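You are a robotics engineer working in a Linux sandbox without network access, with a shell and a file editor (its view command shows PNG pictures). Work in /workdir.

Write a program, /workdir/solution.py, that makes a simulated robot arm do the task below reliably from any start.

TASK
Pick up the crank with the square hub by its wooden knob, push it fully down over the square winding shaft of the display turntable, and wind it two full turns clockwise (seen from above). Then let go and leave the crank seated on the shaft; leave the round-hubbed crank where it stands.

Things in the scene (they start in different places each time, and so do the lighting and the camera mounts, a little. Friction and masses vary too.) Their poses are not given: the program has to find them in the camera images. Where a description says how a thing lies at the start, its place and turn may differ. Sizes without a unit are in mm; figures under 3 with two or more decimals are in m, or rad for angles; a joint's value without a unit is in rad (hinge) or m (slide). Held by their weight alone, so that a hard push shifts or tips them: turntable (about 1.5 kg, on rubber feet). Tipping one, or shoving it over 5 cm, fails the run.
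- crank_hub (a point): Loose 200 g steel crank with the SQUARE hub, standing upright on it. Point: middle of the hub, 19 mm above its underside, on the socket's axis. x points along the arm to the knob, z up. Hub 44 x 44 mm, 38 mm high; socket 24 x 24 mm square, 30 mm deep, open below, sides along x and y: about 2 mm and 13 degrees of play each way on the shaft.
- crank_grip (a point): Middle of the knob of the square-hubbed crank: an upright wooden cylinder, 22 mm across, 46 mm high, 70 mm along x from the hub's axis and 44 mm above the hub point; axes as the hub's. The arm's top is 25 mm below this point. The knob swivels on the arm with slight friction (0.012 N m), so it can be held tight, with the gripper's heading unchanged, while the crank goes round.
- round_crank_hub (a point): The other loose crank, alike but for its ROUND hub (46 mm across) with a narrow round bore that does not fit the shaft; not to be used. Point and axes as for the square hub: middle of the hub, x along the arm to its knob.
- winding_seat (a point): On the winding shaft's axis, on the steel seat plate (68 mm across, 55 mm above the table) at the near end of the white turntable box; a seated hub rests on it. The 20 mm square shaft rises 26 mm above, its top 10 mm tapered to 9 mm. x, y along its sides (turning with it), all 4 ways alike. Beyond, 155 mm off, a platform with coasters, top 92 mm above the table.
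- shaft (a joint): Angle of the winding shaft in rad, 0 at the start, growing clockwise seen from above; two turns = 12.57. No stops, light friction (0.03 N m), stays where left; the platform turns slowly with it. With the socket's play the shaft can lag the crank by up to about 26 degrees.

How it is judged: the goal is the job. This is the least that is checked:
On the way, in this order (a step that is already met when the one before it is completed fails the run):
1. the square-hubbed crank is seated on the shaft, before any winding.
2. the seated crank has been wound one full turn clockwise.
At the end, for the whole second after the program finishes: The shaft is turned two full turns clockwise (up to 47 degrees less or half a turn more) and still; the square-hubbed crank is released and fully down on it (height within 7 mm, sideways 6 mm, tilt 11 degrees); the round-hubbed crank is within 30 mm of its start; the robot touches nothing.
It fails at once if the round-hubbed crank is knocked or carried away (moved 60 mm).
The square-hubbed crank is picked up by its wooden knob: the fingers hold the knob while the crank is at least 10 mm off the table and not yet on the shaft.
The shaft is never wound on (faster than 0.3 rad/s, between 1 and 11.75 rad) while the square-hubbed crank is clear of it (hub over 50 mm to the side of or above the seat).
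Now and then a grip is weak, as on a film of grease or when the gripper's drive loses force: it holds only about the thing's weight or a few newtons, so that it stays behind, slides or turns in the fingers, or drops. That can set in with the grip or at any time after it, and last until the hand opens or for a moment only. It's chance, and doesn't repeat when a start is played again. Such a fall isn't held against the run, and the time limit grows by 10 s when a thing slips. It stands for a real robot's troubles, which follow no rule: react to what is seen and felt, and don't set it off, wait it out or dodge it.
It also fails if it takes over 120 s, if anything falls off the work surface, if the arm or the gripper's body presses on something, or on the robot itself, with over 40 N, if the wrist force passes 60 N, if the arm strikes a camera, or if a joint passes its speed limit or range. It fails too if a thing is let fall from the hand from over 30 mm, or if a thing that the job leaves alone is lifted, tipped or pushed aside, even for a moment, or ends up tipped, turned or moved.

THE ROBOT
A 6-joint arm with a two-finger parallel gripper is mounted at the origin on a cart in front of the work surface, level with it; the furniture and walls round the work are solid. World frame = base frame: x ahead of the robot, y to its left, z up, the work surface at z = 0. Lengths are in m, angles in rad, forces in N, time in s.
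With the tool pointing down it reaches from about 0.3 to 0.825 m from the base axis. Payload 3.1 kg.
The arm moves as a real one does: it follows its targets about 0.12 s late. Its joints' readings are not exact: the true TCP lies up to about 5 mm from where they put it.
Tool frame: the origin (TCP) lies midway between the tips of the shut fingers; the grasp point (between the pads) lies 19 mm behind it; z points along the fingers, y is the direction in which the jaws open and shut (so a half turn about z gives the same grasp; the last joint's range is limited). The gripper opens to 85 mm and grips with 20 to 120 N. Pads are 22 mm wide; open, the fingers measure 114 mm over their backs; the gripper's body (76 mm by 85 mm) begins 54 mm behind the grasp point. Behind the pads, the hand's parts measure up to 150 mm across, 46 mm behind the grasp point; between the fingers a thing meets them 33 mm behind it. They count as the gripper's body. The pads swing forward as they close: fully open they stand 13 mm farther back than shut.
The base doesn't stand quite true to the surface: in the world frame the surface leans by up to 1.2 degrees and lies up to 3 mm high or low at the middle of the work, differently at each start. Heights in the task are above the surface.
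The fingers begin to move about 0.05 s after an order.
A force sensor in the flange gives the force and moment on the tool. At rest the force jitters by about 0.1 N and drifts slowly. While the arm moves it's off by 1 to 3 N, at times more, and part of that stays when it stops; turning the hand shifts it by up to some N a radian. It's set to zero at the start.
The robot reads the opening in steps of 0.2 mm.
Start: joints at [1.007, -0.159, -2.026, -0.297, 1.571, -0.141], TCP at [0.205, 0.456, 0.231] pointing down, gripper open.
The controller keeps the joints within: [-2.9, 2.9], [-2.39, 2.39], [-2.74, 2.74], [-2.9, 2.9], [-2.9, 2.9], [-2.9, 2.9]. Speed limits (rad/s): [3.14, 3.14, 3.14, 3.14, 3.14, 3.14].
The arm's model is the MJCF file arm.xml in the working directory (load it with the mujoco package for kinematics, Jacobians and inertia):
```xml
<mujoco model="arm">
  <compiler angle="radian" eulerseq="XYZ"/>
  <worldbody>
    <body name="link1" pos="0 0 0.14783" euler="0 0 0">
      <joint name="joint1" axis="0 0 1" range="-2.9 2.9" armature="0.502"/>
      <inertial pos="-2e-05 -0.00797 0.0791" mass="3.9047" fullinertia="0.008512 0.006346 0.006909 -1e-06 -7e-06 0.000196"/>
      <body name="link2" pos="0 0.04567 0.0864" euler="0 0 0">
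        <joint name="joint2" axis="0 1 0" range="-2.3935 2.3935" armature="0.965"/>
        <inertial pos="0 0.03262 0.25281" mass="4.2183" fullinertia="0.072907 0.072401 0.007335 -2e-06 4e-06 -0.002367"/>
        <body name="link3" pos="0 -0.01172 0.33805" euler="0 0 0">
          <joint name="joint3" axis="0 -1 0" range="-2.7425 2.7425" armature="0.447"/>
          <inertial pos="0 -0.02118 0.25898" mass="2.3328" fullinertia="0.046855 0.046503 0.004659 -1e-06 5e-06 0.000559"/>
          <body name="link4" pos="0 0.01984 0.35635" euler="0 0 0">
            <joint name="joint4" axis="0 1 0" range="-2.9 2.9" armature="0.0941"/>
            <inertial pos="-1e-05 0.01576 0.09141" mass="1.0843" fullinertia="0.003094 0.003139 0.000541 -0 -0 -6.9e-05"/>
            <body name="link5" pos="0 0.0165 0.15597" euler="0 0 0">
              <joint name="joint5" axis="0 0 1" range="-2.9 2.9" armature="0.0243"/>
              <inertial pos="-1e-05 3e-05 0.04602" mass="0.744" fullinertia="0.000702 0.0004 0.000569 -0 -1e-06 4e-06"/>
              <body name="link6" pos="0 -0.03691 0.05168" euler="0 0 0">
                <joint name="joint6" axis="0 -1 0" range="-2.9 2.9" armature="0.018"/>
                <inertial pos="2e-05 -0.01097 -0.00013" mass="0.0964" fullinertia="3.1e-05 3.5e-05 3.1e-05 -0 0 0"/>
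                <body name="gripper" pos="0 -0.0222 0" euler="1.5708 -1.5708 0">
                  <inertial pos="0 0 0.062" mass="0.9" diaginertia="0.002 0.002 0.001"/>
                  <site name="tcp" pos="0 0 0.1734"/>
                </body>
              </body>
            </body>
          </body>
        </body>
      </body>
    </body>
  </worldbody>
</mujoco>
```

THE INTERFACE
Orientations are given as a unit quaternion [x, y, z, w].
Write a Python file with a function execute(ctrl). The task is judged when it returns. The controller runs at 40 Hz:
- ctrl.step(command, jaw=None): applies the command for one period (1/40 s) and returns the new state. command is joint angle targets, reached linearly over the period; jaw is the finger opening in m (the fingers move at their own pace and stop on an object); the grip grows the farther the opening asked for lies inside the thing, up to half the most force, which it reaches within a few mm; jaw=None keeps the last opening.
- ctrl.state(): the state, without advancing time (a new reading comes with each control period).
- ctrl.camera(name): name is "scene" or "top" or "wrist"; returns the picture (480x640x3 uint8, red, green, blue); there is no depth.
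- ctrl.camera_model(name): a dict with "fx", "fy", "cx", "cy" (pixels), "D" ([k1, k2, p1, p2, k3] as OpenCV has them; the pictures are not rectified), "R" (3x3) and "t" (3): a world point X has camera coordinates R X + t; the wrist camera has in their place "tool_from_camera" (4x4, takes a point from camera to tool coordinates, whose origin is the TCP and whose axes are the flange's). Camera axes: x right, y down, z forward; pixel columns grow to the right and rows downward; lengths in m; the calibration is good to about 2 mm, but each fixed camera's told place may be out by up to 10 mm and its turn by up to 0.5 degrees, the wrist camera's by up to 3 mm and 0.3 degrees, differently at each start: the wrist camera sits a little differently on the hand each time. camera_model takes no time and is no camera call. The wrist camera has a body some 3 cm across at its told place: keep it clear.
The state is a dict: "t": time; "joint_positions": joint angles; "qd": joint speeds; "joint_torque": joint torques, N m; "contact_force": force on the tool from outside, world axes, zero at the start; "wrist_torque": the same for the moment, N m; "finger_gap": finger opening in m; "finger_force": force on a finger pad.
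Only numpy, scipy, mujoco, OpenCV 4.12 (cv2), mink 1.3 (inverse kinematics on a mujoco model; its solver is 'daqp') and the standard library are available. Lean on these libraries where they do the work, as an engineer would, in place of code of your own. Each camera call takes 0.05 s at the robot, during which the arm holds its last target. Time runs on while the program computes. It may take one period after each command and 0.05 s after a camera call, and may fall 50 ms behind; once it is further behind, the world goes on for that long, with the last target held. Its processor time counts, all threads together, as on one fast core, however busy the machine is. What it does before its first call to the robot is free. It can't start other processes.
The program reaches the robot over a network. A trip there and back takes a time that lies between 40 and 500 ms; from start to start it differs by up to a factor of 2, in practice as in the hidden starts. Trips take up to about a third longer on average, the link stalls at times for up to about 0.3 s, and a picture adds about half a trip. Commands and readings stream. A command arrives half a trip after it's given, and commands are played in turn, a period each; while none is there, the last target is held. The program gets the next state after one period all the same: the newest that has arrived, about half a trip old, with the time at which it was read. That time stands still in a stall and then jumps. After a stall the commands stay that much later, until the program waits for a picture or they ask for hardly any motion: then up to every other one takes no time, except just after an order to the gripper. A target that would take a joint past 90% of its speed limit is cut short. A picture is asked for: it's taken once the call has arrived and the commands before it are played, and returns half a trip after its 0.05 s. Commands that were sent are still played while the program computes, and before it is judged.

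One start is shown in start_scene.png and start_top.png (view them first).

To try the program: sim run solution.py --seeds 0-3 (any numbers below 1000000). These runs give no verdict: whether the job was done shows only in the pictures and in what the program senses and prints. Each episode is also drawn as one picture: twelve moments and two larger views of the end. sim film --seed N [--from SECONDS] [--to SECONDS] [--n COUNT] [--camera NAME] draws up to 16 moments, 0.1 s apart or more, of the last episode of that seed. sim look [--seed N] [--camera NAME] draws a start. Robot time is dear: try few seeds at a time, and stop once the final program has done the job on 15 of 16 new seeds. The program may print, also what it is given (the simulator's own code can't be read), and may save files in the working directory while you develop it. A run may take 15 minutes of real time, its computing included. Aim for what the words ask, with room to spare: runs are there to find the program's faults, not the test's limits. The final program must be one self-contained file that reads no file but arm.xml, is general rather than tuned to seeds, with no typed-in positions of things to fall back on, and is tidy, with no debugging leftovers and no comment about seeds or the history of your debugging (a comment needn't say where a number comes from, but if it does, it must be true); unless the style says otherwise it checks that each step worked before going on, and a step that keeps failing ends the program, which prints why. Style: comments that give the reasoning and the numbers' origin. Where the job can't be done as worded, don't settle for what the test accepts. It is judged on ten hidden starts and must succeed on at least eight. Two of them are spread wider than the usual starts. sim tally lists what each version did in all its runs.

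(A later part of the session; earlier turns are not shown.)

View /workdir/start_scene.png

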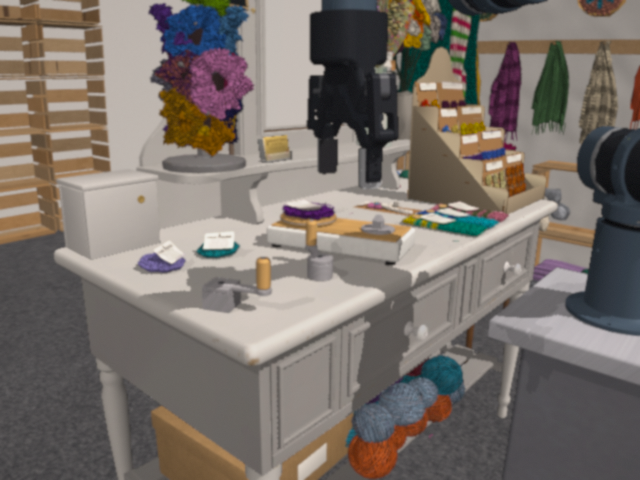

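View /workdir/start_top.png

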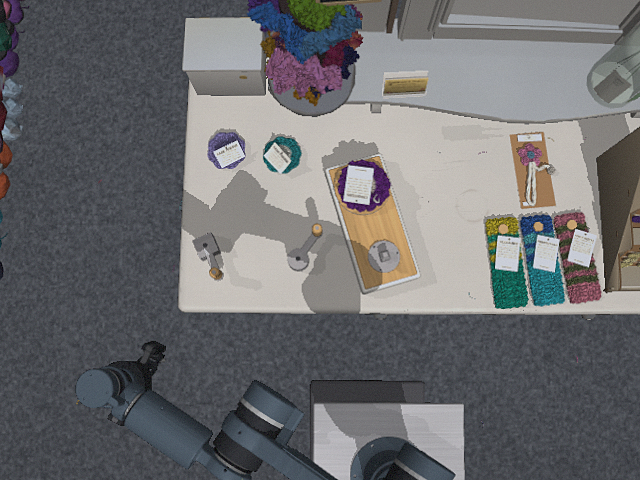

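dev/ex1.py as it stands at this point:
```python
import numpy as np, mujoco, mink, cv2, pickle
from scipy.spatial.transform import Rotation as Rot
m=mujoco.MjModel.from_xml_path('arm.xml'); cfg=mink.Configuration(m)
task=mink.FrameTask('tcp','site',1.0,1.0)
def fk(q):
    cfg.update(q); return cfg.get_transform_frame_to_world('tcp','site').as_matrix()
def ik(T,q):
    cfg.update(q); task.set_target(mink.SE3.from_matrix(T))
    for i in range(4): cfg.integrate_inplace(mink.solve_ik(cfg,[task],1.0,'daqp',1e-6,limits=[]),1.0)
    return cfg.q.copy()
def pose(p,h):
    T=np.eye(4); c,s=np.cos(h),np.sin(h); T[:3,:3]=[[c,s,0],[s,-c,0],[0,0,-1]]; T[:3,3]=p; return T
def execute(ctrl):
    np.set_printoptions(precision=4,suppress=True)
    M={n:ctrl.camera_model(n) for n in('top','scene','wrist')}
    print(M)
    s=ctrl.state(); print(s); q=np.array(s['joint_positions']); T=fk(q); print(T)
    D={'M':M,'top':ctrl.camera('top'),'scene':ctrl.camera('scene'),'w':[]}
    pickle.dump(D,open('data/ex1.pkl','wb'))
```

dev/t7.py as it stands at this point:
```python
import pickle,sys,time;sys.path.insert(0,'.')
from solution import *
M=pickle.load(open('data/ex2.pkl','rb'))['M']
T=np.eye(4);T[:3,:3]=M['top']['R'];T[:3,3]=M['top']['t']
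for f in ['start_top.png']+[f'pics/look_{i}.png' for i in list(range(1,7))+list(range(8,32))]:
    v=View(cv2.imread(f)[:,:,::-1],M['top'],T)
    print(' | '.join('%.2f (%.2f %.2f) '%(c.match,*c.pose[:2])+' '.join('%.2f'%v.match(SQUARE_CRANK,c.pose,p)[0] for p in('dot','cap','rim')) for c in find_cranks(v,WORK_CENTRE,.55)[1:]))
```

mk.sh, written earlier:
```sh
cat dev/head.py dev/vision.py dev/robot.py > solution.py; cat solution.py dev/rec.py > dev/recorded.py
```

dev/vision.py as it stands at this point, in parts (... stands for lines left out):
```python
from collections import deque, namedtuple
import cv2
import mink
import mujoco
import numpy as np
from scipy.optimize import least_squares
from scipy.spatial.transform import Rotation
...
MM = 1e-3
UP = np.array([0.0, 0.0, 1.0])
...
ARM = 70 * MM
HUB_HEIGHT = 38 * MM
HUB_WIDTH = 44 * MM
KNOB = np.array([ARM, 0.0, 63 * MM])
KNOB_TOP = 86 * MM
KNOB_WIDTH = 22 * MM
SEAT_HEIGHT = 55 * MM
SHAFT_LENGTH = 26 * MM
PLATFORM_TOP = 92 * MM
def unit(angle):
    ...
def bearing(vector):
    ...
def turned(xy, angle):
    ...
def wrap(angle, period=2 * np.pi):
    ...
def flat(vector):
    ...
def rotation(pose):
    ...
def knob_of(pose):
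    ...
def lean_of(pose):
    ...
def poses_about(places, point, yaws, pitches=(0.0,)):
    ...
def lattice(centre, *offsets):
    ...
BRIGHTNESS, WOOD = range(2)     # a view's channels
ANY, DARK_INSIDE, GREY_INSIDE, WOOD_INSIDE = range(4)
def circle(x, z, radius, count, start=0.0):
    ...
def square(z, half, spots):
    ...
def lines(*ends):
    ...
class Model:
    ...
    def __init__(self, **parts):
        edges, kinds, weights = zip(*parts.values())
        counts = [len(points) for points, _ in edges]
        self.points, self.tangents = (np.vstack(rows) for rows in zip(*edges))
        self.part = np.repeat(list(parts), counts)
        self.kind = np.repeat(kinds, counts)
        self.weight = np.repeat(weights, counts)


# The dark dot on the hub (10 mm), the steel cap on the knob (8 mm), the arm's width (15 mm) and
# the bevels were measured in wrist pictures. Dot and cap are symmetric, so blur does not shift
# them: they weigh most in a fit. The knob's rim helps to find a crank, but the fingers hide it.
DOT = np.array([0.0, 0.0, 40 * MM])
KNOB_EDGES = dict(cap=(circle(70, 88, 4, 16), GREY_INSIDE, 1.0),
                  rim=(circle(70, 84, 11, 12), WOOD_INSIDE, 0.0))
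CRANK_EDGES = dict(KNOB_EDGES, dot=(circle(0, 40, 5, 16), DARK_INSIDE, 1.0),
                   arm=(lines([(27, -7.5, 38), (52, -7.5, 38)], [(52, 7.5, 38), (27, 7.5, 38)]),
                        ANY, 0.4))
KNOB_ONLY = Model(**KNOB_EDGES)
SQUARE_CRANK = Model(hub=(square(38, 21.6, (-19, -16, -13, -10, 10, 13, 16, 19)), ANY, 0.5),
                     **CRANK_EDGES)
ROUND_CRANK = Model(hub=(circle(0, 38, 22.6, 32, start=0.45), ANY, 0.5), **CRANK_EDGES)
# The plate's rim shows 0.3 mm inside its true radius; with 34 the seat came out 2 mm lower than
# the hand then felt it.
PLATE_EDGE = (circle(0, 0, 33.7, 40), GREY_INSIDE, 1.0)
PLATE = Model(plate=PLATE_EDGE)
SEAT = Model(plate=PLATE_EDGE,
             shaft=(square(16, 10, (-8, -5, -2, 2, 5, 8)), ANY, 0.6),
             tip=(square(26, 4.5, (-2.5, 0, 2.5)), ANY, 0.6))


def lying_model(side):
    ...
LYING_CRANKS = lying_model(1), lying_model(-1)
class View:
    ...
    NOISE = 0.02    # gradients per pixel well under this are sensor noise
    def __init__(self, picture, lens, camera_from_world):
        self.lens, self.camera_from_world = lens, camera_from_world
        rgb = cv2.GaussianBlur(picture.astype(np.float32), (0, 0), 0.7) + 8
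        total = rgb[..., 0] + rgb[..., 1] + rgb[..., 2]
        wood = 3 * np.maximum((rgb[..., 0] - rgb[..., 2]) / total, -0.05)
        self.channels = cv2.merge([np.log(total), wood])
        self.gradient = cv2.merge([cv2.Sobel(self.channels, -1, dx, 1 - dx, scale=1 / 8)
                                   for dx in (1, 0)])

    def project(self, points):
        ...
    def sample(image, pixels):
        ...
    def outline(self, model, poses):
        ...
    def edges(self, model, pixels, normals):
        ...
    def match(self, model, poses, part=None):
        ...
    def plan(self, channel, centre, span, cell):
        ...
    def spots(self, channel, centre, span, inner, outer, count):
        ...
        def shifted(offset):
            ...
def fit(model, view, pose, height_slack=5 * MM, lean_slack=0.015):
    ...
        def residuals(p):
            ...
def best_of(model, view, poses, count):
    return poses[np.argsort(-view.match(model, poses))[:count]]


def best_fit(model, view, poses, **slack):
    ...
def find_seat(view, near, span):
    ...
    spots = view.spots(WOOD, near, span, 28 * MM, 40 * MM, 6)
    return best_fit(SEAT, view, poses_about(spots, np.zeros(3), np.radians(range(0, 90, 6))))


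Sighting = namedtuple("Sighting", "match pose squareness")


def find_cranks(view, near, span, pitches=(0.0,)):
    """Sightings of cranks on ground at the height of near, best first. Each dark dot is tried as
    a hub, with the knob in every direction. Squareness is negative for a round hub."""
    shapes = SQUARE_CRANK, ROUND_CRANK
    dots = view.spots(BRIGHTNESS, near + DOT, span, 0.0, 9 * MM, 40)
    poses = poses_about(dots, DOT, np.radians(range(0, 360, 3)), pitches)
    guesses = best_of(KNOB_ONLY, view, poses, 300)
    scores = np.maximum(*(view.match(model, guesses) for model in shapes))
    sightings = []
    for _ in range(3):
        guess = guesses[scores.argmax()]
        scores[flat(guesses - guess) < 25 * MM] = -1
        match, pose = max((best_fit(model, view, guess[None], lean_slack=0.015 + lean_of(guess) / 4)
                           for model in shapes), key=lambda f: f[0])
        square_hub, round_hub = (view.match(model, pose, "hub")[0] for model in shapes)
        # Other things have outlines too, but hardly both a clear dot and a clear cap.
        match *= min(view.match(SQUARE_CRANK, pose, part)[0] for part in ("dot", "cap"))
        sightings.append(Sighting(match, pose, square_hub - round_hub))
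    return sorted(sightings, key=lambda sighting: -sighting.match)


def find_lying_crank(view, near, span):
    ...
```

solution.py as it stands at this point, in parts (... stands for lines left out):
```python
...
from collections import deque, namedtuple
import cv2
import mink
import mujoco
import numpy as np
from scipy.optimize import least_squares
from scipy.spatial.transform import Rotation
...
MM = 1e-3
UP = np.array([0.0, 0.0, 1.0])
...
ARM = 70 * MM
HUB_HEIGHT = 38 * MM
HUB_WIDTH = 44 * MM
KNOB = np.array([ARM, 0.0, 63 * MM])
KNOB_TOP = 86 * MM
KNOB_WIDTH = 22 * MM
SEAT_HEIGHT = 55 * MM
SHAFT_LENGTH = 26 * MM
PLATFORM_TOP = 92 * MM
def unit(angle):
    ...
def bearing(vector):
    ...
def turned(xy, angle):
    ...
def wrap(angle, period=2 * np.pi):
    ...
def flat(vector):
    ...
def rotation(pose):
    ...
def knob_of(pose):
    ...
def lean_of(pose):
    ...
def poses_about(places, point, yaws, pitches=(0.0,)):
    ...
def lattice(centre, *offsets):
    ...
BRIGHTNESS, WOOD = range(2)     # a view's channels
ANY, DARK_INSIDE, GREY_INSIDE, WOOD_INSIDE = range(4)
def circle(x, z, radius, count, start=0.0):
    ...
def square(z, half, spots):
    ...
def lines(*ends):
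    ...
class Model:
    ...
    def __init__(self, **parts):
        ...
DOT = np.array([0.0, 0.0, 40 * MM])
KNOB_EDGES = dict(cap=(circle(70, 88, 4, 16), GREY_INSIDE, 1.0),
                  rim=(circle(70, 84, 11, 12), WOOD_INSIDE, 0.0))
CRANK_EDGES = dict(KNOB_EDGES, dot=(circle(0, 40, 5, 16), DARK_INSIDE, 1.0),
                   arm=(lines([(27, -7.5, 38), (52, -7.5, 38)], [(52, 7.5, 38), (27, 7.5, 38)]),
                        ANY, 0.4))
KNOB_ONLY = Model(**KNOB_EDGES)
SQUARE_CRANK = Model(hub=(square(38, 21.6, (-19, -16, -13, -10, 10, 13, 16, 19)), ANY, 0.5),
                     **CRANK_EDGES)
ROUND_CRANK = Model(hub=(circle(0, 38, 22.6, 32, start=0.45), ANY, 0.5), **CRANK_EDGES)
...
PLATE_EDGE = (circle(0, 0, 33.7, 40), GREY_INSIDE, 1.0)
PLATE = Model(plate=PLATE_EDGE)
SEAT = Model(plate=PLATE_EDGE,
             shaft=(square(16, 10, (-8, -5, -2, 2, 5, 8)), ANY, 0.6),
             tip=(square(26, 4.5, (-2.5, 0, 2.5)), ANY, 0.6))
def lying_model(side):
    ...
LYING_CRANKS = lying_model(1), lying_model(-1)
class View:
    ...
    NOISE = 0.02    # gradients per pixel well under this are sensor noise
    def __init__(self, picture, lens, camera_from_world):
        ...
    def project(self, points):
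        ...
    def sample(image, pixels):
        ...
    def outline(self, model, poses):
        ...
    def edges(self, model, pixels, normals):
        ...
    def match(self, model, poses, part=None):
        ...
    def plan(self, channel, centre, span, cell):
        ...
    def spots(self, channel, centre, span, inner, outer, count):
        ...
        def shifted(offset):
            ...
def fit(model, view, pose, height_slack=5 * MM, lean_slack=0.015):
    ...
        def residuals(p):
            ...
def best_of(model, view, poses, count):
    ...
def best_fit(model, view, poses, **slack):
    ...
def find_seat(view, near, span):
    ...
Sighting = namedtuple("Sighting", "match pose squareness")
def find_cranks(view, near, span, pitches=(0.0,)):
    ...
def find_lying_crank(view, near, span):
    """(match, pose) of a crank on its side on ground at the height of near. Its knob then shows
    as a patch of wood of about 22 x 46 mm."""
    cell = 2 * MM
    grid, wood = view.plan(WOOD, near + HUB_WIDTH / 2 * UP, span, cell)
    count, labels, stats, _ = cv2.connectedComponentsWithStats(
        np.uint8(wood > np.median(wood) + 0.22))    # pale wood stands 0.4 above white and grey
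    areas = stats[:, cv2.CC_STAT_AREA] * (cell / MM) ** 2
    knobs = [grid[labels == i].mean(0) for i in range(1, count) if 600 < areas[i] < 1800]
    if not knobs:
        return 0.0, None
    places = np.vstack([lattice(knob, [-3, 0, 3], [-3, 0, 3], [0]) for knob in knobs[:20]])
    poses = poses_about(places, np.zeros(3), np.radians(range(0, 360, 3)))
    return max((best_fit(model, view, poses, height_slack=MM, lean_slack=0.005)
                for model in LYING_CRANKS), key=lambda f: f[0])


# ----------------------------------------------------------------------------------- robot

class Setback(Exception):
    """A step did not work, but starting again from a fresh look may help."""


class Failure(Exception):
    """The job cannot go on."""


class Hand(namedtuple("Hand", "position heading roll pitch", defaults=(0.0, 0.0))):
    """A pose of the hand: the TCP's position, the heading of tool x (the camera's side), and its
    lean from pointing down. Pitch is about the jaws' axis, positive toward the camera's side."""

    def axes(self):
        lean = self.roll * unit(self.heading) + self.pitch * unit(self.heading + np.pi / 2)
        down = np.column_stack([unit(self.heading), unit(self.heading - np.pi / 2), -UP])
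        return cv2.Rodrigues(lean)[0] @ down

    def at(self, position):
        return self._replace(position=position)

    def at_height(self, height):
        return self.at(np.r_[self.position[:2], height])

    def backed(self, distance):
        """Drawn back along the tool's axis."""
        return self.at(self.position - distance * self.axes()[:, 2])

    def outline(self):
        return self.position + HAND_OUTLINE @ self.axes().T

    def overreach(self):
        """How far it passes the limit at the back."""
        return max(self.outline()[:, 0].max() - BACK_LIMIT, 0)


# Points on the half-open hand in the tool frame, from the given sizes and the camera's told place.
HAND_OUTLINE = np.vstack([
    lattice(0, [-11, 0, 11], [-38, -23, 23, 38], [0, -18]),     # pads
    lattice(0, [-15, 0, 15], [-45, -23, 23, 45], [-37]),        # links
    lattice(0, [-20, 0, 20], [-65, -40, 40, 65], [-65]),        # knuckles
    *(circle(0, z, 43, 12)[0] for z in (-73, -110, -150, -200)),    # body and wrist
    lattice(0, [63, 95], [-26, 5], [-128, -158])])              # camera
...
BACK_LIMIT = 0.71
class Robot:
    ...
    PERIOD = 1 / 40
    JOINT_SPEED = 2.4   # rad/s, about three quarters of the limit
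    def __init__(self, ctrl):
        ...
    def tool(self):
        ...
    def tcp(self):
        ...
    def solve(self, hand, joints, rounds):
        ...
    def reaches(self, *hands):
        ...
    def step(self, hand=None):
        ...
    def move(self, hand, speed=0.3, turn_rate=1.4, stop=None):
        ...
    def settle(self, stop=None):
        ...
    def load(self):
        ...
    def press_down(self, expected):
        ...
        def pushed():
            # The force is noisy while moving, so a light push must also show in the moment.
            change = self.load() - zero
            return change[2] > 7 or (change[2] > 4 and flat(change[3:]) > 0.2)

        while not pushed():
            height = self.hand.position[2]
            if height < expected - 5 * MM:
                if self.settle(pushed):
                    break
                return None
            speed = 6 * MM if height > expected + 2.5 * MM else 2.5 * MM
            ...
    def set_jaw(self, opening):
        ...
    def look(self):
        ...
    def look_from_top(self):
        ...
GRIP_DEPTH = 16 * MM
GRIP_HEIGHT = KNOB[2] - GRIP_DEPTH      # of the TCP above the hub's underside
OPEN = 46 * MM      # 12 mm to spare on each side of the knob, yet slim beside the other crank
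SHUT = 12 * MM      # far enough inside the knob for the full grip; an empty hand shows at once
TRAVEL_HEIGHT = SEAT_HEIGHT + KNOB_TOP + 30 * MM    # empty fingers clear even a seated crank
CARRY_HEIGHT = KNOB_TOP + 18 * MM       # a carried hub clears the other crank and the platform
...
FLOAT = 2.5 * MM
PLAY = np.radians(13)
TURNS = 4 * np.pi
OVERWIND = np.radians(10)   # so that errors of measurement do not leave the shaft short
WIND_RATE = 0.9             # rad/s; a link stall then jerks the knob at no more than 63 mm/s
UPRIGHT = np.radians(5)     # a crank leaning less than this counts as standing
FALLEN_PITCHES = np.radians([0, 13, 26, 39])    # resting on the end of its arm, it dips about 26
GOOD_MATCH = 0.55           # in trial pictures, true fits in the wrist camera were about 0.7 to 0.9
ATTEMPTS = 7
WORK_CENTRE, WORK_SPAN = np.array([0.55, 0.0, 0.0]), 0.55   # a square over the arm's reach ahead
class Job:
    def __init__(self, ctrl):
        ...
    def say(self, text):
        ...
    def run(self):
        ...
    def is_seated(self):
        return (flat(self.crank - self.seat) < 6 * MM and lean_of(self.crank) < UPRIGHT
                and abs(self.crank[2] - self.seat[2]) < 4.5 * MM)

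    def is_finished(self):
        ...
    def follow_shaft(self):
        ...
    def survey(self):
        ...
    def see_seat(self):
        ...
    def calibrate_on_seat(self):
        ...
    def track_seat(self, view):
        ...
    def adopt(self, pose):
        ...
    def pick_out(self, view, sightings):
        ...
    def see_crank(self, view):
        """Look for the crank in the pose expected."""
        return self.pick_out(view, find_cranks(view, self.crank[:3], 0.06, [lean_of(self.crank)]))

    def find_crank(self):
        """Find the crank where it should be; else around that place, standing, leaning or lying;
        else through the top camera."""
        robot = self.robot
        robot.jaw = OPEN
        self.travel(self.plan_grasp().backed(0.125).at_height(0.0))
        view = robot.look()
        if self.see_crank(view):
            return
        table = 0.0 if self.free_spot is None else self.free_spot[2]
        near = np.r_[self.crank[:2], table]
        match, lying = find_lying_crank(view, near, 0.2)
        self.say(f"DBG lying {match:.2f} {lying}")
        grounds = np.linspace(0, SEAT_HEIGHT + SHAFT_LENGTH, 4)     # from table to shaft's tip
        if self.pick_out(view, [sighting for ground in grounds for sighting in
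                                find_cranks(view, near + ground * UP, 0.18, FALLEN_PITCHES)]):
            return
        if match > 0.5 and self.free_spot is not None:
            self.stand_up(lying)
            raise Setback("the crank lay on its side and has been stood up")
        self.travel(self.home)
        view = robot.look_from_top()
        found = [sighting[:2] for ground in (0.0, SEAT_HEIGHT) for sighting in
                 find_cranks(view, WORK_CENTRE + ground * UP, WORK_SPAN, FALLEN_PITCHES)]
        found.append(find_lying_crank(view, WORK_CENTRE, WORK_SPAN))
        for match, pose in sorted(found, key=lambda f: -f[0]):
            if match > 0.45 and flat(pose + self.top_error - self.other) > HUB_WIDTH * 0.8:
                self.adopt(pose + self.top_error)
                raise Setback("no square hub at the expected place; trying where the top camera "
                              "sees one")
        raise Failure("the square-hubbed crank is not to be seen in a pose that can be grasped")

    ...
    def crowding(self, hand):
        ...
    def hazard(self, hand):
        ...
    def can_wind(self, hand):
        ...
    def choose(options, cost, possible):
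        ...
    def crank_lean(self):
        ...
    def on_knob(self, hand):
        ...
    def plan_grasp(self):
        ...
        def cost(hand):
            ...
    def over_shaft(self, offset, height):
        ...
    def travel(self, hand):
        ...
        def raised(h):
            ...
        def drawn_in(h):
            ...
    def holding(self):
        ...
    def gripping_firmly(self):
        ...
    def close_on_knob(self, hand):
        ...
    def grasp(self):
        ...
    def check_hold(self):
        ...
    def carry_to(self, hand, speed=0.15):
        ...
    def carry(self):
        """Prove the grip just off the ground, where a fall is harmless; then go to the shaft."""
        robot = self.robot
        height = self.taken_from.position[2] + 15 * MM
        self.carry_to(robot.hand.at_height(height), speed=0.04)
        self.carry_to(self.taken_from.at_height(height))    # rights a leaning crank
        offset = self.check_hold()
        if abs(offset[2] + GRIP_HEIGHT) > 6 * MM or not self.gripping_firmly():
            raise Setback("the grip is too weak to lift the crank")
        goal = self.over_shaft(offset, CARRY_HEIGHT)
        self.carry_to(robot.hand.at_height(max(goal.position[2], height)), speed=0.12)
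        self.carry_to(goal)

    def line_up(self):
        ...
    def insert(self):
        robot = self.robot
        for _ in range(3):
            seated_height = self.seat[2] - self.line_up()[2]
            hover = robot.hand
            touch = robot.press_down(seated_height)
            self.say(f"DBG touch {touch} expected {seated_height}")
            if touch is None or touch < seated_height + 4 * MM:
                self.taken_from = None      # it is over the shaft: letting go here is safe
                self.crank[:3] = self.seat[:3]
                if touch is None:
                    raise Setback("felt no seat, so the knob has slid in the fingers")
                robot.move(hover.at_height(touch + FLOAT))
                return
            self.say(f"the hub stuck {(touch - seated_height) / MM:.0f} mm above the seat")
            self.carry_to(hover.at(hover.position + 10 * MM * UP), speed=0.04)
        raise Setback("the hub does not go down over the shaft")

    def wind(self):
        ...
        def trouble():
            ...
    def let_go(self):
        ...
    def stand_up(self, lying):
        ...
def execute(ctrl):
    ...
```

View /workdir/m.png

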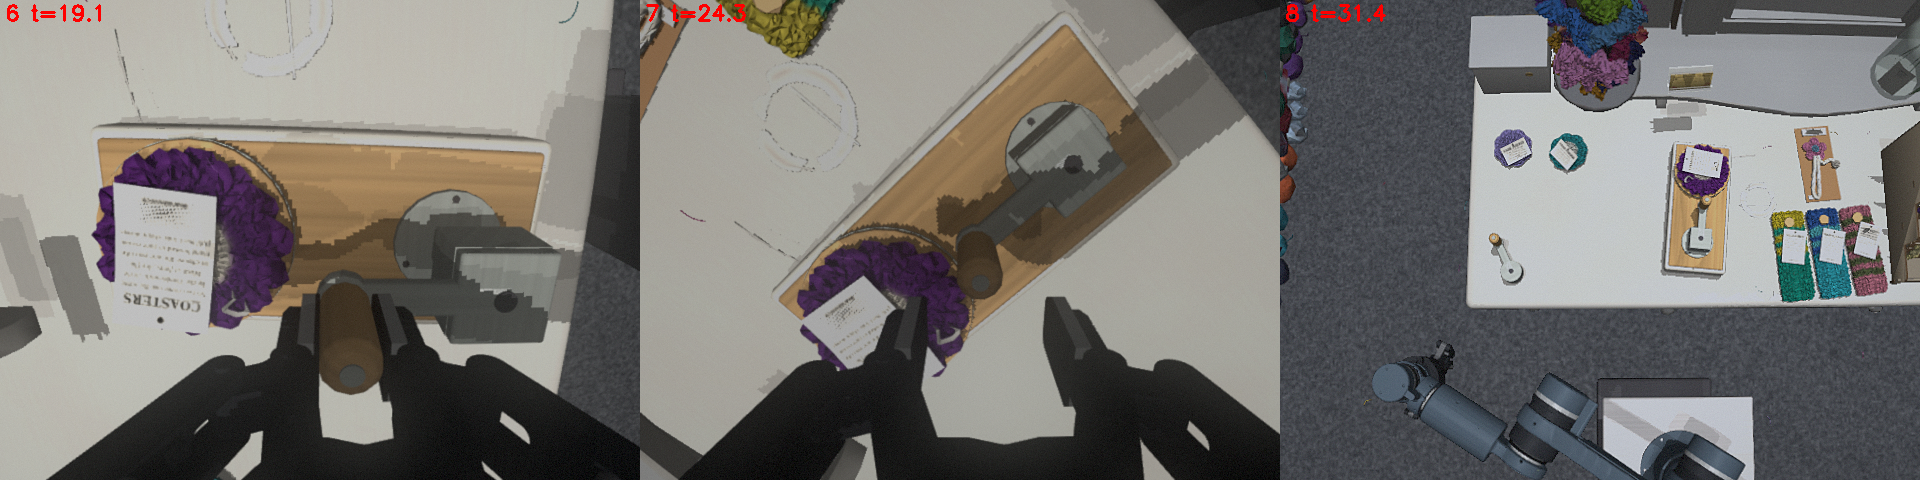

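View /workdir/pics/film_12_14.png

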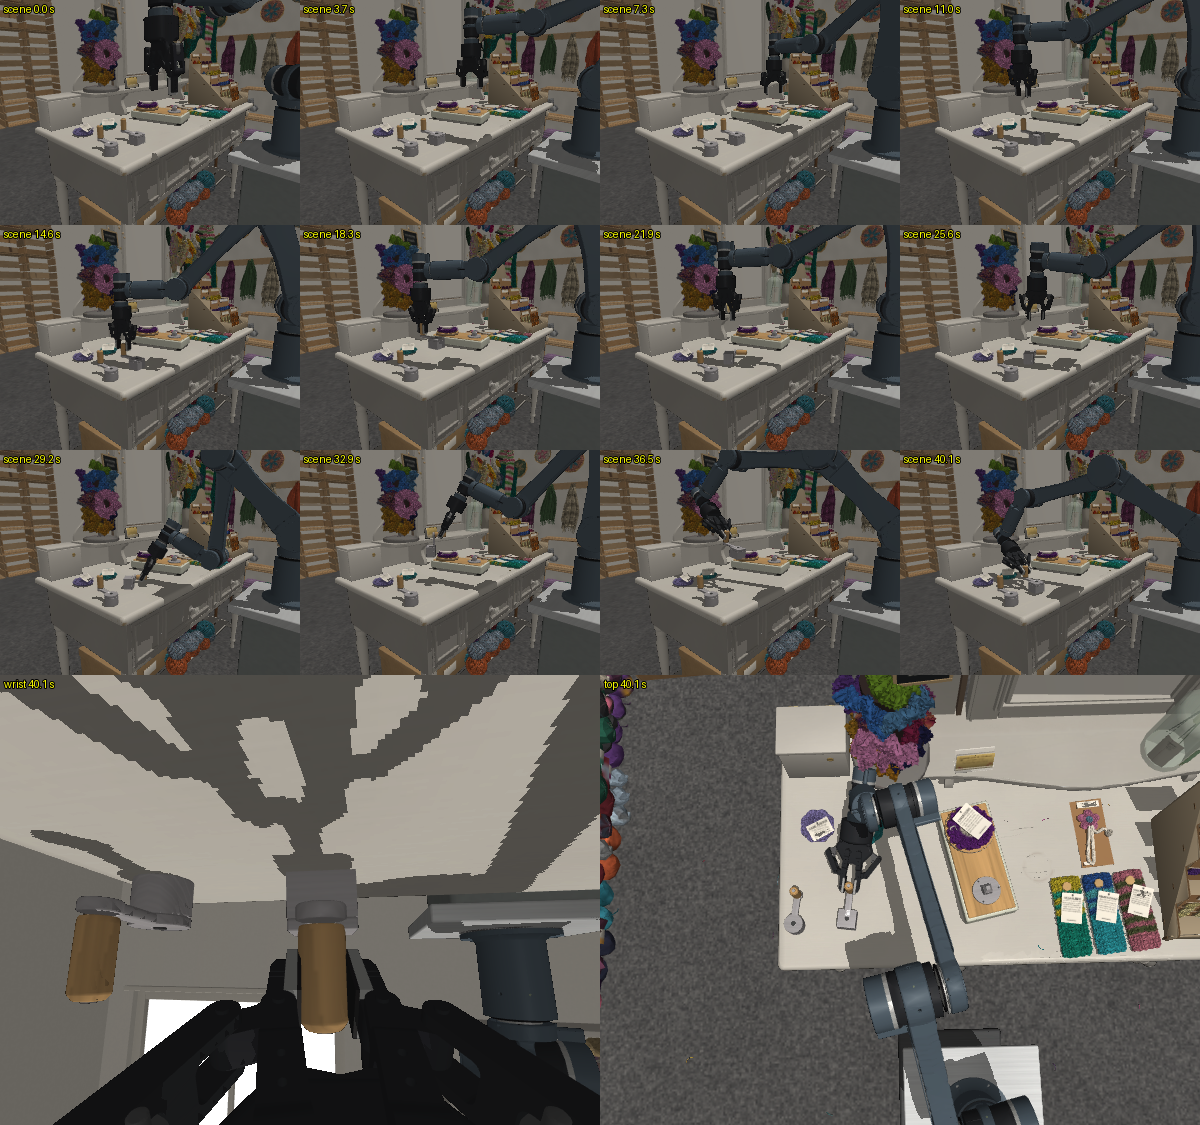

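```bash
cd /workdir; cat > dev/lib.py <<'E'
import pickle,sys,time,glob;sys.path.insert(0,'.');sys.path.insert(0,'dev')
from solution import *
import solution as S
from ex1 import fk
np.set_printoptions(precision=4,suppress=True,linewidth=200)
def view(D,k):
    n,im,i=D['pics'][k];M=D['M'][n]
    return View(im,M,np.linalg.inv(fk(D['log'][i][2]['joint_positions'])@M['tool_from_camera']))
E
cat > dev/t8.py <<'E'
from lib import *
D=pickle.load(open('data/r_7365762.pkl','rb'));v=view(D,7)
for sp in(.06,.18):
    near=np.array([.478,-.045,.06]);d=v.spots(0,near+DOT,sp,0.,.009,400);print(np.argmin(flat(d-near)),flat(d-near).min())
    for p in([0.],FALLEN_PITCHES):
        for c in find_cranks(v,near,sp,p)[:1]: print(sp,c,[v.match(SQUARE_CRANK,c.pose,p)[0].round(2) for p in('dot','cap','rim','arm','hub')])
for r in(33.7,33.85,34):
    m=Model(plate=(circle(0,0,r,40),GREY_INSIDE,1.),shaft=(square(16,10,(-8,-5,-2,2,5,8)),ANY,.6),tip=(square(26,4.5,(-2.5,0,2.5)),ANY,.6));S.SEAT=m;o=[]
    for f in sorted(glob.glob('data/r_*')):
        D=pickle.load(open(f,'rb'));c=fk(D['log'][D['pics'][1][2]][2]['joint_positions'])[:3,3];c[2]=.055
        o.append(np.mean([find_seat(view(D,k),c,.07)[1][2] for k in(1,2)]))
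    print(r,np.array(o))
E
python dev/t8.py
```

```text
4 0.005660388679234139
0.06 Sighting(match=np.float64(0.7143219951740772), pose=array([ 0.4805, -0.0448,  0.0616,  6.1778, -0.002 , -0.006 ]), squareness=np.float64(0.5056947532980562)) [np.float64(0.94), np.float64(0.99), np.float64(-0.07), np.float64(0.86), np.float64(0.83)]
0.06 Sighting(match=np.float64(0.1018491659435126), pose=array([ 0.4831, -0.0724,  0.0618,  0.2446, -0.0647,  0.2105]), squareness=np.float64(-0.08818210571246443)) [np.float64(0.46), np.float64(0.56), np.float64(0.01), np.float64(0.26), np.float64(-0.09)]
8 0.005091168824542581
0.18 Sighting(match=np.float64(0.7150814539280149), pose=array([ 0.4805, -0.0448,  0.0615,  6.1781, -0.0019, -0.0059]), squareness=np.float64(0.506938250981465)) [np.float64(0.94), np.float64(0.99), np.float64(-0.05), np.float64(0.86), np.float64(0.83)]
0.18 Sighting(match=np.float64(0.7150814539280149), pose=array([ 0.4805, -0.0448,  0.0615,  6.1781, -0.0019, -0.0059]), squareness=np.float64(0.506938250981465)) [np.float64(0.94), np.float64(0.99), np.float64(-0.05), np.float64(0.86), np.float64(0.83)]
33.7 [0.0559 0.0636 0.0556 0.0547 0.059  0.0601]
33.85 [0.055  0.0628 0.0547 0.0538 0.0581 0.0592]
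34 [0.0541 0.0617 0.0538 0.0529 0.0573 0.0583]
```

```bash
cd /workdir; python - <<'E'
def rep(a,b):
    global s
    assert s.count(a)==1,a
    s=s.replace(a,b)
def between(a,b,new):
    global s
    i=s.index(a);j=s.index(b,i);s=s[:i]+new+s[j:]
s=open('dev/vision.py').read()
between("# The plate's rim shows","PLATE = Model","PLATE_EDGE = (circle(0, 0, 34, 40), GREY_INSIDE, 1.0)\n")
rep("KNOB_ONLY = Model(**KNOB_EDGES)\n","KNOB_ONLY = Model(**KNOB_EDGES)\nDOT_ONLY = Model(dot=CRANK_EDGES[\"dot\"])\n")
between('def find_cranks','    guesses = best_of(KNOB','''def find_cranks(view, near, span, pitches=(0.0,), rises=(0.0,)):
    """Sightings of cranks on ground at the height of near, or higher by one of the rises, best
    first. Each dark dot is tried as a hub, with the knob in every direction. Squareness is
    negative for a round hub."""
    shapes = SQUARE_CRANK, ROUND_CRANK
    # A shadow's edge can pull a dark spot some millimetres off the dot; its rim says where it is.
    nudges = poses_about(lattice(0, range(-7, 8), range(-7, 8), [0]), DOT, [0.0])
    dots = np.array([best_of(DOT_ONLY, view, nudges + np.pad(spot, (0, 3)), 1)[0] for spot in
                     view.spots(BRIGHTNESS, near + DOT, span, 0.0, 9 * MM, 60)])
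    dots = best_of(DOT_ONLY, view, dots, 12)[:, :3] + DOT
    sight = view.eye - dots
    dots = np.vstack([dots + sight / sight[:, 2:] * rise for rise in rises])
    poses = poses_about(dots, DOT, np.radians(range(0, 360, 3)), pitches)
''')
rep("        self.lens, self.camera_from_world = lens, camera_from_world\n","        self.lens, self.camera_from_world = lens, camera_from_world\n        self.eye = np.linalg.inv(camera_from_world)[:3, 3]\n")
rep('''    return poses[np.argsort(-view.match(model, poses))[:count]]''','''    batches = np.array_split(poses, 1 + len(poses) // 2000)     # cv2.remap limits the rows
    return poses[np.argsort(-np.concatenate([view.match(model, b) for b in batches]))[:count]]''')
open('dev/vision.py','w').write(s)
s=open('dev/robot.py').read()
rep("for z in (-73, -110, -150, -200)),    # body and wrist","for z in range(-73, -300, -44)),    # body and wrist")
rep("# Points on the half-open hand in the tool frame, from the given sizes and the camera's told place.","# Points on the half-open hand and the wrist in the tool frame: from the given sizes, the camera's\n# told place, and estimates from pictures for the rest.")
rep('''        return self.pick_out(view, find_cranks(view, self.crank[:3], 0.06, [lean_of(self.crank)]))''','''        return self.pick_out(view, find_cranks(view, self.crank[:3], 0.06, [lean_of(self.crank)],
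                                               rises=[-5 * MM, 0.0, 5 * MM]))''')
between("        grounds = np.linspace","            return\n        if match > 0.5",'''        # Two bands of heights cover everything from the table to the shaft's tip.
        rises = np.arange(-18, 19, 6) * MM
        if self.pick_out(view, [sighting for band in (0.016, 0.058) for sighting in
                                find_cranks(view, near + band * UP, 0.18, FALLEN_PITCHES, rises)]):
''')
rep("# Two bands of heights cover everything from the table to the shaft's tip.","# Two bands of heights reach from the table to high up on the shaft.")
rep("height > expected + 2.5 * MM","height > expected + 4 * MM")
rep("touch < seated_height + 4 * MM","touch < seated_height + 6 * MM")
rep("abs(self.crank[2] - self.seat[2]) < 4.5 * MM","abs(self.crank[2] - self.seat[2]) < 5 * MM")
rep("if abs(offset[2] + GRIP_HEIGHT) > 6 * MM or","if offset[2] < -GRIP_HEIGHT - 6 * MM or")
rep('''            if touch is None or touch <''','''            if not self.holding():
                self.crank[2] = self.seat[2]
                raise Setback("the crank has left the fingers over the shaft")
            if touch is None or touch <''')
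open('dev/robot.py','w').write(s)
E
sh dev/mk.sh; python dev/t7.py | awk '{printf "%s/%s ",$1,$8}'; cat > dev/t9.py <<'E'
from lib import *
for f in sorted(glob.glob('data/r_*')):
    D=pickle.load(open(f,'rb'));o=[]
    for k,(n,im,i) in enumerate(D['pics']):
        if n!='wrist' or k<3 or D['log'][i][2]['finger_gap']<.04: continue
        c=fk(D['log'][i][2]['joint_positions'])[:3,3]*[1,1,0];v=view(D,k);t=time.process_time()
        C=sorted([s for b in(.016,.058) for s in find_cranks(v,c+b*UP,.18,FALLEN_PITCHES,np.arange(-18,19,6)*MM)],key=lambda s:-s.match)
        print(f[-11:],k,'%.1fs'%(time.process_time()-t),' | '.join('%.2f z%.3f l%.2f sq%.2f'%(s.match,s.pose[2],lean_of(s.pose),s.squareness) for s in C[:3]))
E
python dev/t9.py
```

```text
0.71/0.14 0.84/0.09 0.78/0.19 0.68/-0.07 0.83/0.18 0.75/0.22 0.58/0.18 0.81/-0.06 0.76/0.14 0.59/0.32 0.75/0.27 0.80/0.17 0.71/0.15 0.73/0.20 0.80/0.17 0.81/0.24 0.76/0.27 0.79/0.13 0.77/0.33 0.80/0.18 0.79/0.21 0.61/0.39 0.75/0.19 0.81/0.28 0.79/0.38 0.77/0.28 0.78/0.29 0.74/0.05 0.76/0.32 0.75/0.02 0.81/0.03 _645059.pkl 3 1.7s 0.86 z0.006 l0.00 sq0.49 | 0.32 z0.007 l0.20 sq-0.02 | 0.27 z0.070 l0.64 sq-0.04
_645059.pkl 4 1.5s 0.82 z0.006 l0.00 sq0.60 | 0.20 z0.053 l0.63 sq0.19 | 0.15 z-0.002 l0.24 sq-0.18
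_645059.pkl 8 1.6s 0.90 z0.056 l0.00 sq0.60 | 0.85 z0.047 l0.07 sq0.41 | 0.37 z0.036 l0.00 sq-0.15
7365762.pkl 3 1.7s 0.90 z0.006 l0.00 sq0.41 | 0.35 z0.007 l0.21 sq-0.12 | 0.23 z0.007 l0.00 sq-0.02
7365762.pkl 4 1.7s 0.90 z0.006 l0.00 sq0.54 | 0.25 z0.017 l0.16 sq-0.10 | 0.16 z0.054 l0.68 sq-0.06
7365762.pkl 7 1.7s 0.71 z0.062 l0.01 sq0.50 | 0.27 z0.042 l0.00 sq0.12 | 0.20 z0.024 l0.19 sq-0.41
7365762.pkl 9 2.3s 0.81 z0.063 l0.01 sq0.50 | 0.24 z0.034 l0.29 sq0.10 | 0.21 z0.060 l0.66 sq0.06
7365762.pkl 10 2.1s 0.78 z0.063 l0.01 sq0.54 | 0.24 z0.024 l0.68 sq0.13 | 0.23 z0.007 l0.68 sq-0.35
7365762.pkl 12 1.8s 0.88 z0.062 l0.01 sq0.50 | 0.38 z0.043 l0.16 sq0.13 | 0.28 z0.022 l0.01 sq-0.02
7579687.pkl 3 1.7s 0.90 z-0.000 l0.00 sq0.43 | 0.36 z0.026 l0.41 sq0.01 | 0.29 z0.041 l0.23 sq-0.01
7579687.pkl 4 2.0s 0.78 z0.000 l0.00 sq0.34 | 0.24 z0.021 l0.42 sq0.16 | 0.15 z0.017 l0.44 sq-0.01
7579687.pkl 8 1.8s 0.89 z0.058 l0.01 sq0.53 | 0.57 z0.038 l0.13 sq0.16 | 0.24 z0.078 l0.38 sq0.11
7579687.pkl 9 2.1s 0.90 z0.057 l0.01 sq0.56 | 0.87 z0.048 l0.06 sq0.49 | 0.15 z0.022 l0.00 sq0.22
7579687.pkl 11 2.1s 0.93 z0.052 l0.01 sq0.53 | 0.84 z0.046 l0.03 sq0.45 | 0.35 z0.035 l0.01 sq0.02
8146101.pkl 3 2.0s 0.90 z-0.000 l0.01 sq0.46 | 0.34 z0.007 l0.20 sq0.21 | 0.21 z-0.001 l0.00 sq0.00
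8146101.pkl 4 2.1s 0.86 z0.001 l0.01 sq0.39 | 0.22 z0.007 l0.22 sq-0.17 | 0.12 z0.009 l0.00 sq0.01
8146101.pkl 6 1.9s 0.84 z0.003 l0.01 sq0.36 | 0.27 z0.033 l0.23 sq-0.33 | 0.26 z0.007 l0.00 sq-0.38
8146101.pkl 7 2.5s 0.82 z0.002 l0.01 sq0.34 | 0.16 z0.043 l0.46 sq0.19 | 0.15 z0.057 l0.62 sq0.19
8146101.pkl 11 2.3s 0.86 z0.053 l0.01 sq0.47 | 0.68 z0.040 l0.09 sq0.21 | 0.21 z0.036 l0.65 sq0.13
8409366.pkl 3 2.1s 0.87 z0.004 l0.00 sq0.43 | 0.39 z0.058 l0.73 sq-0.31 | 0.38 z0.062 l0.45 sq-0.32
8409366.pkl 4 2.2s 0.82 z0.004 l0.01 sq0.43 | 0.28 z0.021 l0.22 sq-0.20 | 0.27 z0.023 l0.18 sq-0.03
8409366.pkl 8 2.1s 0.87 z0.059 l0.01 sq0.53 | 0.71 z0.048 l0.09 sq0.34 | 0.23 z0.061 l0.67 sq-0.08
8683687.pkl 3 1.7s 0.83 z-0.002 l0.01 sq0.47 | 0.25 z-0.003 l0.00 sq0.04 | 0.16 z0.038 l0.45 sq0.06
8683687.pkl 4 2.0s 0.84 z-0.000 l0.01 sq0.48 | 0.16 z0.017 l0.23 sq-0.19 | 0.13 z0.052 l0.00 sq0.06
8683687.pkl 6 2.1s 0.72 z-0.005 l0.01 sq-0.58 | 0.29 z0.046 l0.24 sq-0.23 | 0.20 z0.034 l0.25 sq-0.22
```

```bash
cd /workdir; python - <<'E'
s=open('dev/robot.py').read()
a='''        return self.pick_out(view, find_cranks(view, self.crank[:3], 0.06, [lean_of(self.crank)],
                                               rises=[-5 * MM, 0.0, 5 * MM]))'''
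assert a in s
s=s.replace(a,'''        pitches, rises = [np.linalg.norm(self.crank_lean())], [-5 * MM, 0.0, 5 * MM]
        return self.pick_out(view, find_cranks(view, self.crank[:3], 0.06, pitches, rises))''')
open('dev/robot.py','w').write(s)
E
sh dev/mk.sh; F='DBG \(top\|seat\|plate\)'; sim run dev/f_drop.py --seeds 14,17 | grep -v "$F";  sim run dev/f_weak.py --seeds 18 | grep -v "$F"; sim run dev/f_lift.py --seeds 19 | grep -v "$F"; sim run dev/f_wind.py --seeds 20 | grep -v "$F"
```

```text
seed 14: ran (87.63 s, 4.3 s of it while the program computed)
  peaks (forces smoothed over 0.04 s; joint_speed as a share of its limit): {'wrist_N': 11.76, 'joint_speed': 0.72}
  printed:
     10.2 s  DBG crank [(0.85, array([ 0.4571,  0.284 , -0.0031,  0.049 , -0.0003, -0.0045]), 0.49)]
     12.1 s  DBG crank [(0.86, array([ 0.4556,  0.2853, -0.001 ,  0.0536,  0.0018, -0.0104]), 0.53)]
     14.8 s  DBG grasped 0.020615 59 [ 0.5248  0.2889  0.0467 -1.5255  0.      0.    ] crowd 0.0000
     16.4 s  DBG hold 0.80 [ 0.4557  0.2844  0.0155  0.0401  0.0036 -0.0166] knob-mid [-0.1466 -1.9091  2.8129] ff 59
    FAULT drop 17.8583
     18.4 s  setback: the crank has left the fingers
     21.4 s  DBG crank []
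     21.4 s  DBG lying 0.76 [ 0.5252  0.1807  0.0215  3.7558  0.0002 -0.0001]
     21.4 s  DBG crank [(0.74, array([ 0.4537,  0.4156, -0.0043,  6.1612,  0.001 , -0.0105]), -0.66)]
     21.4 s  DBG stand up [ 0.5293  0.1836  0.0128  0.6142  0.     -0.5236] [0.4381 0.3441 0.057  1.8595 0.     1.0472] 0 0
     28.1 s  DBG grasped 0.02015 58 [ 0.5293  0.1836  0.0128  0.6142  0.     -0.5236] crowd 0.0000
     40.4 s  setback: the crank lay on its side and has been stood up
     45.6 s  DBG crank [(0.89, array([ 0.4604,  0.2898,  0.0025,  1.9224,  0.0012, -0.0051]), 0.44)]
     47.5 s  DBG crank [(0.87, array([ 0.4593,  0.2904,  0.0022,  1.9207,  0.0023, -0.0021]), 0.43)]
     50.2 s  DBG grasped 0.02046 59 [0.4352 0.356  0.0493 0.384  0.     0.    ] crowd 0.0000
     51.7 s  DBG hold 0.82 [0.4606 0.2911 0.0159 1.9422 0.0083 0.0009] knob-mid [ 0.1818 -0.1994 -0.5348] ff 59
     55.9 s  DBG hold 0.78 [ 0.5151 -0.0509  0.1042  1.7999  0.0081  0.0018] knob-mid [ 0.2148 -0.1448 -0.2912] ff 59
     63.5 s  DBG touch 0.1080842413117459 expected 0.10634139335603247
     64.5 s  DBG hold 0.84 [ 0.5164 -0.051   0.0615  1.8188 -0.001   0.0008] knob-mid [0.5988 0.1963 0.2748] ff 60
     64.5 s  crank seated; winding
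     85.9 s  DBG crank [(0.92, array([ 0.5149, -0.0505,  0.059 ,  1.3938,  0.    , -0.0058]), 0.48)]
     85.9 s  crank stands +0.5 mm above the seat, shaft wound 730 degrees
     85.9 s  done
    data/r_8683687.pkl
seed 17: ran (66.0 s, 4.9 s of it while the program computed)
  peaks (forces smoothed over 0.04 s; joint_speed as a share of its limit): {'wrist_N': 8.11, 'joint_speed': 0.7}
  printed:
     10.0 s  DBG crank [(0.91, array([ 0.4075,  0.1572,  0.0019,  0.5614,  0.004 , -0.0038]), 0.52)]
     11.7 s  DBG crank [(0.88, array([ 0.4072,  0.1575,  0.0032,  0.5588,  0.0097, -0.0079]), 0.56)]
     14.4 s  DBG grasped 0.02046 59 [ 0.4661  0.194   0.051  -1.0305  0.      0.    ] crowd 0.0000
     15.9 s  DBG hold 0.83 [ 0.4072  0.1576  0.0187  0.5541  0.0141 -0.0059] knob-mid [ 0.4867 -0.6327  1.4418] ff 59
    FAULT drop 17.2833
     17.8 s  setback: the crank has left the fingers
     20.7 s  DBG crank []
     20.7 s  DBG lying 0.32 [ 0.5599  0.1723  0.0252  1.2693 -0.      0.    ]
     20.7 s  DBG crank [(0.89, array([ 0.4846,  0.1555,  0.0041,  0.0963,  0.0064, -0.0065]), 0.48)]
     24.7 s  DBG crank [(0.9, array([ 0.4834,  0.156 ,  0.0028,  0.0958,  0.0076, -0.0053]), 0.55)]
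     27.3 s  DBG grasped 0.02046 59 [ 0.5528  0.1623  0.0502 -1.4406  0.      0.    ] crowd 0.0000
     28.9 s  DBG hold 0.86 [ 0.4839  0.1556  0.0195  0.0878  0.0117 -0.0104] knob-mid [ 0.3511 -1.324   2.6508] ff 59
     31.9 s  DBG hold 0.85 [ 0.5233 -0.0193  0.1038  0.0035  0.0129 -0.0126] knob-mid [ 0.0817 -1.08    2.4316] ff 59
     33.3 s  DBG hold 0.85 [ 0.5259 -0.009   0.0995 -0.1236  0.0098 -0.0138] knob-mid [-0.096  -0.7602  2.101 ] ff 59
     34.5 s  DBG hold 0.85 [ 0.5242 -0.0146  0.0982 -0.1081  0.0107 -0.0139] knob-mid [ 0.0672 -1.4473  2.8917] ff 59
     42.1 s  DBG touch 0.10275167192954376 expected 0.10136106358052652
     43.0 s  DBG hold 0.85 [ 0.5241 -0.0156  0.0585 -0.1045  0.0133 -0.0073] knob-mid [ 0.2434 -1.7701  3.4136] ff 59
     43.0 s  crank seated; winding
     64.2 s  DBG crank [(0.75, array([ 0.5249, -0.0135,  0.0572,  5.7649,  0.0062, -0.0048]), 0.57)]
     64.2 s  crank stands +0.9 mm above the seat, shaft wound 731 degrees
     64.2 s  done
    data/r_7948569.pkl
seed 14 drawn, picture: /workdir/pics/film_15_14.png
seed 17 drawn, picture: /workdir/pics/film_15_17.png
2 run
seed 18: stopped at 120.01 s: out of time (120.01 s, 6.3 s of it while the program computed)
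  peaks (forces smoothed over 0.04 s; joint_speed as a share of its limit): {'wrist_N': 17.04, 'joint_speed': 0.69}
  printed:
     10.8 s  DBG crank [(0.82, array([ 0.4182,  0.191 ,  0.0067,  2.1726, -0.0007, -0.0057]), 0.44)]
     12.8 s  DBG crank [(0.84, array([ 0.4158,  0.1931,  0.0057,  2.1761,  0.0008, -0.0042]), 0.5)]
     15.6 s  DBG grasped 0.020305 59 [0.3758 0.2506 0.0526 0.5817 0.     0.    ] crowd 0.0000
     17.1 s  DBG hold 0.80 [0.4177 0.1951 0.0205 2.1994 0.0096 0.0016] knob-mid [0.9894 0.4434 0.4343] ff 59
    FAULT weak 18.2
     20.8 s  DBG hold 0.79 [ 0.4811 -0.0417  0.1017  2.9001  0.009   0.0156] knob-mid [ 0.2597  0.1994 -1.1502] ff 59
     27.5 s  DBG touch 0.11154979162349493 expected 0.10845124612259703
     28.6 s  DBG hold 0.78 [ 0.4828 -0.0415  0.0637  2.8993  0.0057  0.0085] knob-mid [ 0.238   0.2049 -1.1059] ff 59
     28.6 s  crank seated; winding
     49.5 s  DBG crank [(0.82, array([ 0.482 , -0.0402,  0.0642,  2.4749,  0.0008, -0.0062]), 0.48)]
     50.9 s  DBG crank [(0.81, array([ 0.482 , -0.0397,  0.0645,  2.4757, -0.0006, -0.0046]), 0.43)]
     53.6 s  DBG grasped 0.02015 59 [0.4266 0.0036 0.1112 0.9071 0.     0.    ] crowd 0.0000
     55.2 s  DBG hold 0.80 [  0.4818  -0.0391   0.0766 -10.0729   0.0029   0.0027] knob-mid [-0.3146 -0.7239 -2.4436] ff 59
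     57.2 s  DBG hold 0.80 [ 0.4831 -0.0406  0.1045 -9.8662  0.0024  0.0035] knob-mid [-0.1786 -0.7666 -2.3799] ff 59
     64.1 s  DBG touch 0.11190581838617178 expected 0.10877078784930697
     65.1 s  DBG hold 0.79 [ 0.4811 -0.0412  0.0643 -9.8542 -0.0017 -0.0039] knob-mid [-0.0464  0.1929 -1.2218] ff 59
     65.1 s  setback: the crank does not sit true in the hand and on the seat
     67.9 s  DBG crank [(0.81, array([ 0.4813, -0.0402,  0.0644,  2.7182,  0.0003, -0.0067]), 0.29)]
     69.1 s  DBG crank [(0.82, array([ 0.4811, -0.0403,  0.0645,  2.7139,  0.0003, -0.006 ]), 0.42)]
     72.0 s  DBG grasped 0.02015 59 [ 0.417  -0.0113  0.1112  1.1726  0.      0.    ] crowd 0.0000
     73.5 s  DBG hold 0.76 [ 0.4815 -0.0381  0.0766 -9.808  -0.0007  0.003 ] knob-mid [-0.0507 -0.6579 -2.49  ] ff 59
     75.3 s  DBG hold 0.76 [ 0.4823 -0.0413  0.1035 -9.8702 -0.0011  0.0044] knob-mid [-0.0973 -0.7742 -2.6498] ff 59
     81.9 s  DBG touch 0.1122516962280124 expected 0.10899225350735739
     82.9 s  DBG hold 0.79 [ 0.4816 -0.0407  0.0643 -9.864  -0.002  -0.0011] knob-mid [-0.0384 -0.1021 -1.7824] ff 59
     82.9 s  setback: the crank does not sit true in the hand and on the seat
     85.7 s  DBG crank [(0.82, array([ 0.4822, -0.04  ,  0.0646,  2.7028,  0.0016, -0.004 ]), 0.39)]
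     87.0 s  DBG crank [(0.81, array([ 0.4822, -0.0399,  0.0647,  2.7035,  0.002 , -0.0048]), 0.42)]
     89.8 s  DBG grasped 0.02015 59 [ 0.4185 -0.0103  0.1115  1.1004  0.      0.    ] crowd 0.0000
     91.4 s  DBG hold 0.78 [ 0.4822 -0.0385  0.0768 -9.8338  0.0004  0.0056] knob-mid [-0.0715 -0.3691 -2.3749] ff 59
     93.1 s  DBG hold 0.77 [ 0.4826 -0.0405  0.1049 -9.8698  0.0009  0.0035] knob-mid [-0.1562 -0.0853 -2.181 ] ff 59
     99.6 s  DBG touch 0.11225451019952126 expected 0.1085271082534665
    100.5 s  DBG hold 0.77 [ 0.482  -0.0409  0.064  -9.8535 -0.0035 -0.0017] knob-mid [-0.0686 -0.1921 -2.1446] ff 59
    100.5 s  crank seated; winding
    108.2 s  DBG crank [(0.82, array([ 0.4858, -0.0415,  0.0642,  2.5108,  0.0018, -0.0052]), 0.42)]
    109.6 s  DBG crank [(0.83, array([ 0.4863, -0.0425,  0.0644,  2.5129, -0.0017, -0.0039]), 0.48)]
    112.6 s  DBG grasped 0.02015 59 [ 0.4294 -0.0012  0.1111  0.9742  0.      0.    ] crowd 0.0000
    114.1 s  DBG hold 0.80 [  0.4863  -0.0423   0.0768 -10.0447   0.0022   0.0032] knob-mid [ 0.2133 -0.0185 -2.2758] ff 59
    116.1 s  DBG hold 0.78 [ 0.486  -0.0432  0.1045 -9.8647  0.0007  0.0022] knob-mid [ 0.1869 -0.0058 -2.3343] ff 59
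    data/r_8557388.pkl
seed 18 drawn, picture: /workdir/pics/film_16_18.png
1 run
seed 19: ran (51.64 s, 3.35 s of it while the program computed)
  peaks (forces smoothed over 0.04 s; joint_speed as a share of its limit): {'wrist_N': 8.36, 'joint_speed': 0.7}
  printed:
     10.7 s  DBG crank [(0.92, array([ 0.4472,  0.2728, -0.0008,  0.3009,  0.0036, -0.007 ]), 0.56)]
     12.5 s  DBG crank [(0.89, array([ 0.4466,  0.2735,  0.0009,  0.3005,  0.0085, -0.0124]), 0.55)]
     15.1 s  DBG grasped 0.020615 59 [ 0.5127  0.2937  0.0489 -1.2812  0.      0.    ] crowd 0.0000
    FAULT lift 15.0833
     16.8 s  DBG hold 0.86 [ 0.4469  0.2727  0.0169  0.2914  0.0125 -0.0133] knob-mid [ 0.4359 -1.5281  2.3458] ff 59
     20.1 s  DBG hold 0.88 [ 0.5038  0.0769  0.1038 -0.212   0.0036 -0.0168] knob-mid [-0.4112 -1.4134  2.1543] ff 59
     27.9 s  DBG touch 0.10233771680910958 expected 0.10127003909869736
     28.8 s  DBG hold 0.87 [ 0.5054  0.0787  0.0572 -0.2476  0.0081 -0.0129] knob-mid [-0.3522 -1.8657  2.8425] ff 59
     28.8 s  crank seated; winding
     49.9 s  DBG crank [(0.82, array([ 0.5057,  0.0789,  0.0552,  5.6446,  0.0029, -0.0083]), 0.56)]
     49.9 s  crank stands -0.2 mm above the seat, shaft wound 729 degrees
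     49.9 s  done
    data/r_8320057.pkl
seed 19 drawn, picture: /workdir/pics/film_17_19.png
1 run
seed 20: ran (64.51 s, 3.56 s of it while the program computed)
  peaks (forces smoothed over 0.04 s; joint_speed as a share of its limit): {'wrist_N': 9.18, 'joint_speed': 0.7}
  printed:
     10.9 s  DBG crank [(0.89, array([ 0.4464,  0.3744, -0.0027,  0.1428, -0.004 , -0.0068]), 0.46)]
     12.8 s  DBG crank [(0.89, array([ 0.4473,  0.3724, -0.001 ,  0.1373, -0.0046, -0.0148]), 0.46)]
     15.4 s  DBG grasped 0.02046 59 [ 0.5157  0.3823  0.047  -1.4588  0.      0.    ] crowd 0.0000
     16.9 s  DBG hold 0.79 [ 0.447   0.3718  0.0147  0.1311  0.006  -0.0166] knob-mid [-0.2828 -1.5831  2.0168] ff 59
     21.7 s  DBG hold 0.84 [ 0.4484 -0.0528  0.1044 -0.0189  0.0025 -0.0179] knob-mid [-0.4519 -1.7518  2.4775] ff 59
     29.7 s  DBG touch 0.10707227973954847 expected 0.10628762719996465
     30.7 s  DBG hold 0.87 [ 0.4492 -0.0527  0.062  -0.0201  0.0006 -0.0136] knob-mid [-0.2821 -1.9806  2.8364] ff 59
     30.7 s  crank seated; winding
    FAULT wind 36.2417
     36.8 s  setback: lost grip in winding
     40.4 s  DBG crank [(0.88, array([ 0.4478, -0.0515,  0.0626,  1.3004, -0.0032, -0.0043]), 0.5)]
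     40.4 s  crank stands +2.0 mm above the seat, shaft wound 271 degrees
     43.1 s  DBG crank [(0.92, array([ 0.4488, -0.0516,  0.0628,  1.2954, -0.0013, -0.0074]), 0.51)]
     46.0 s  DBG grasped 0.02046 59 [ 0.4674  0.0158  0.1098 -0.2653  0.      0.    ] crowd 0.0000
     47.0 s  DBG hold 0.85 [ 0.4484 -0.0518  0.0632 -4.9771  0.0023 -0.0059] knob-mid [ 0.5422 -0.3525  0.1802] ff 59
     47.0 s  crank seated; winding
     62.7 s  DBG crank [(0.95, array([ 0.4473, -0.054 ,  0.0591,  5.8665, -0.01  , -0.0033]), 0.53)]
     62.7 s  crank stands -1.5 mm above the seat, shaft wound 730 degrees
     62.7 s  done
    data/r_6670389.pkl
seed 20 drawn, picture: /workdir/pics/film_18_20.png
1 run
```

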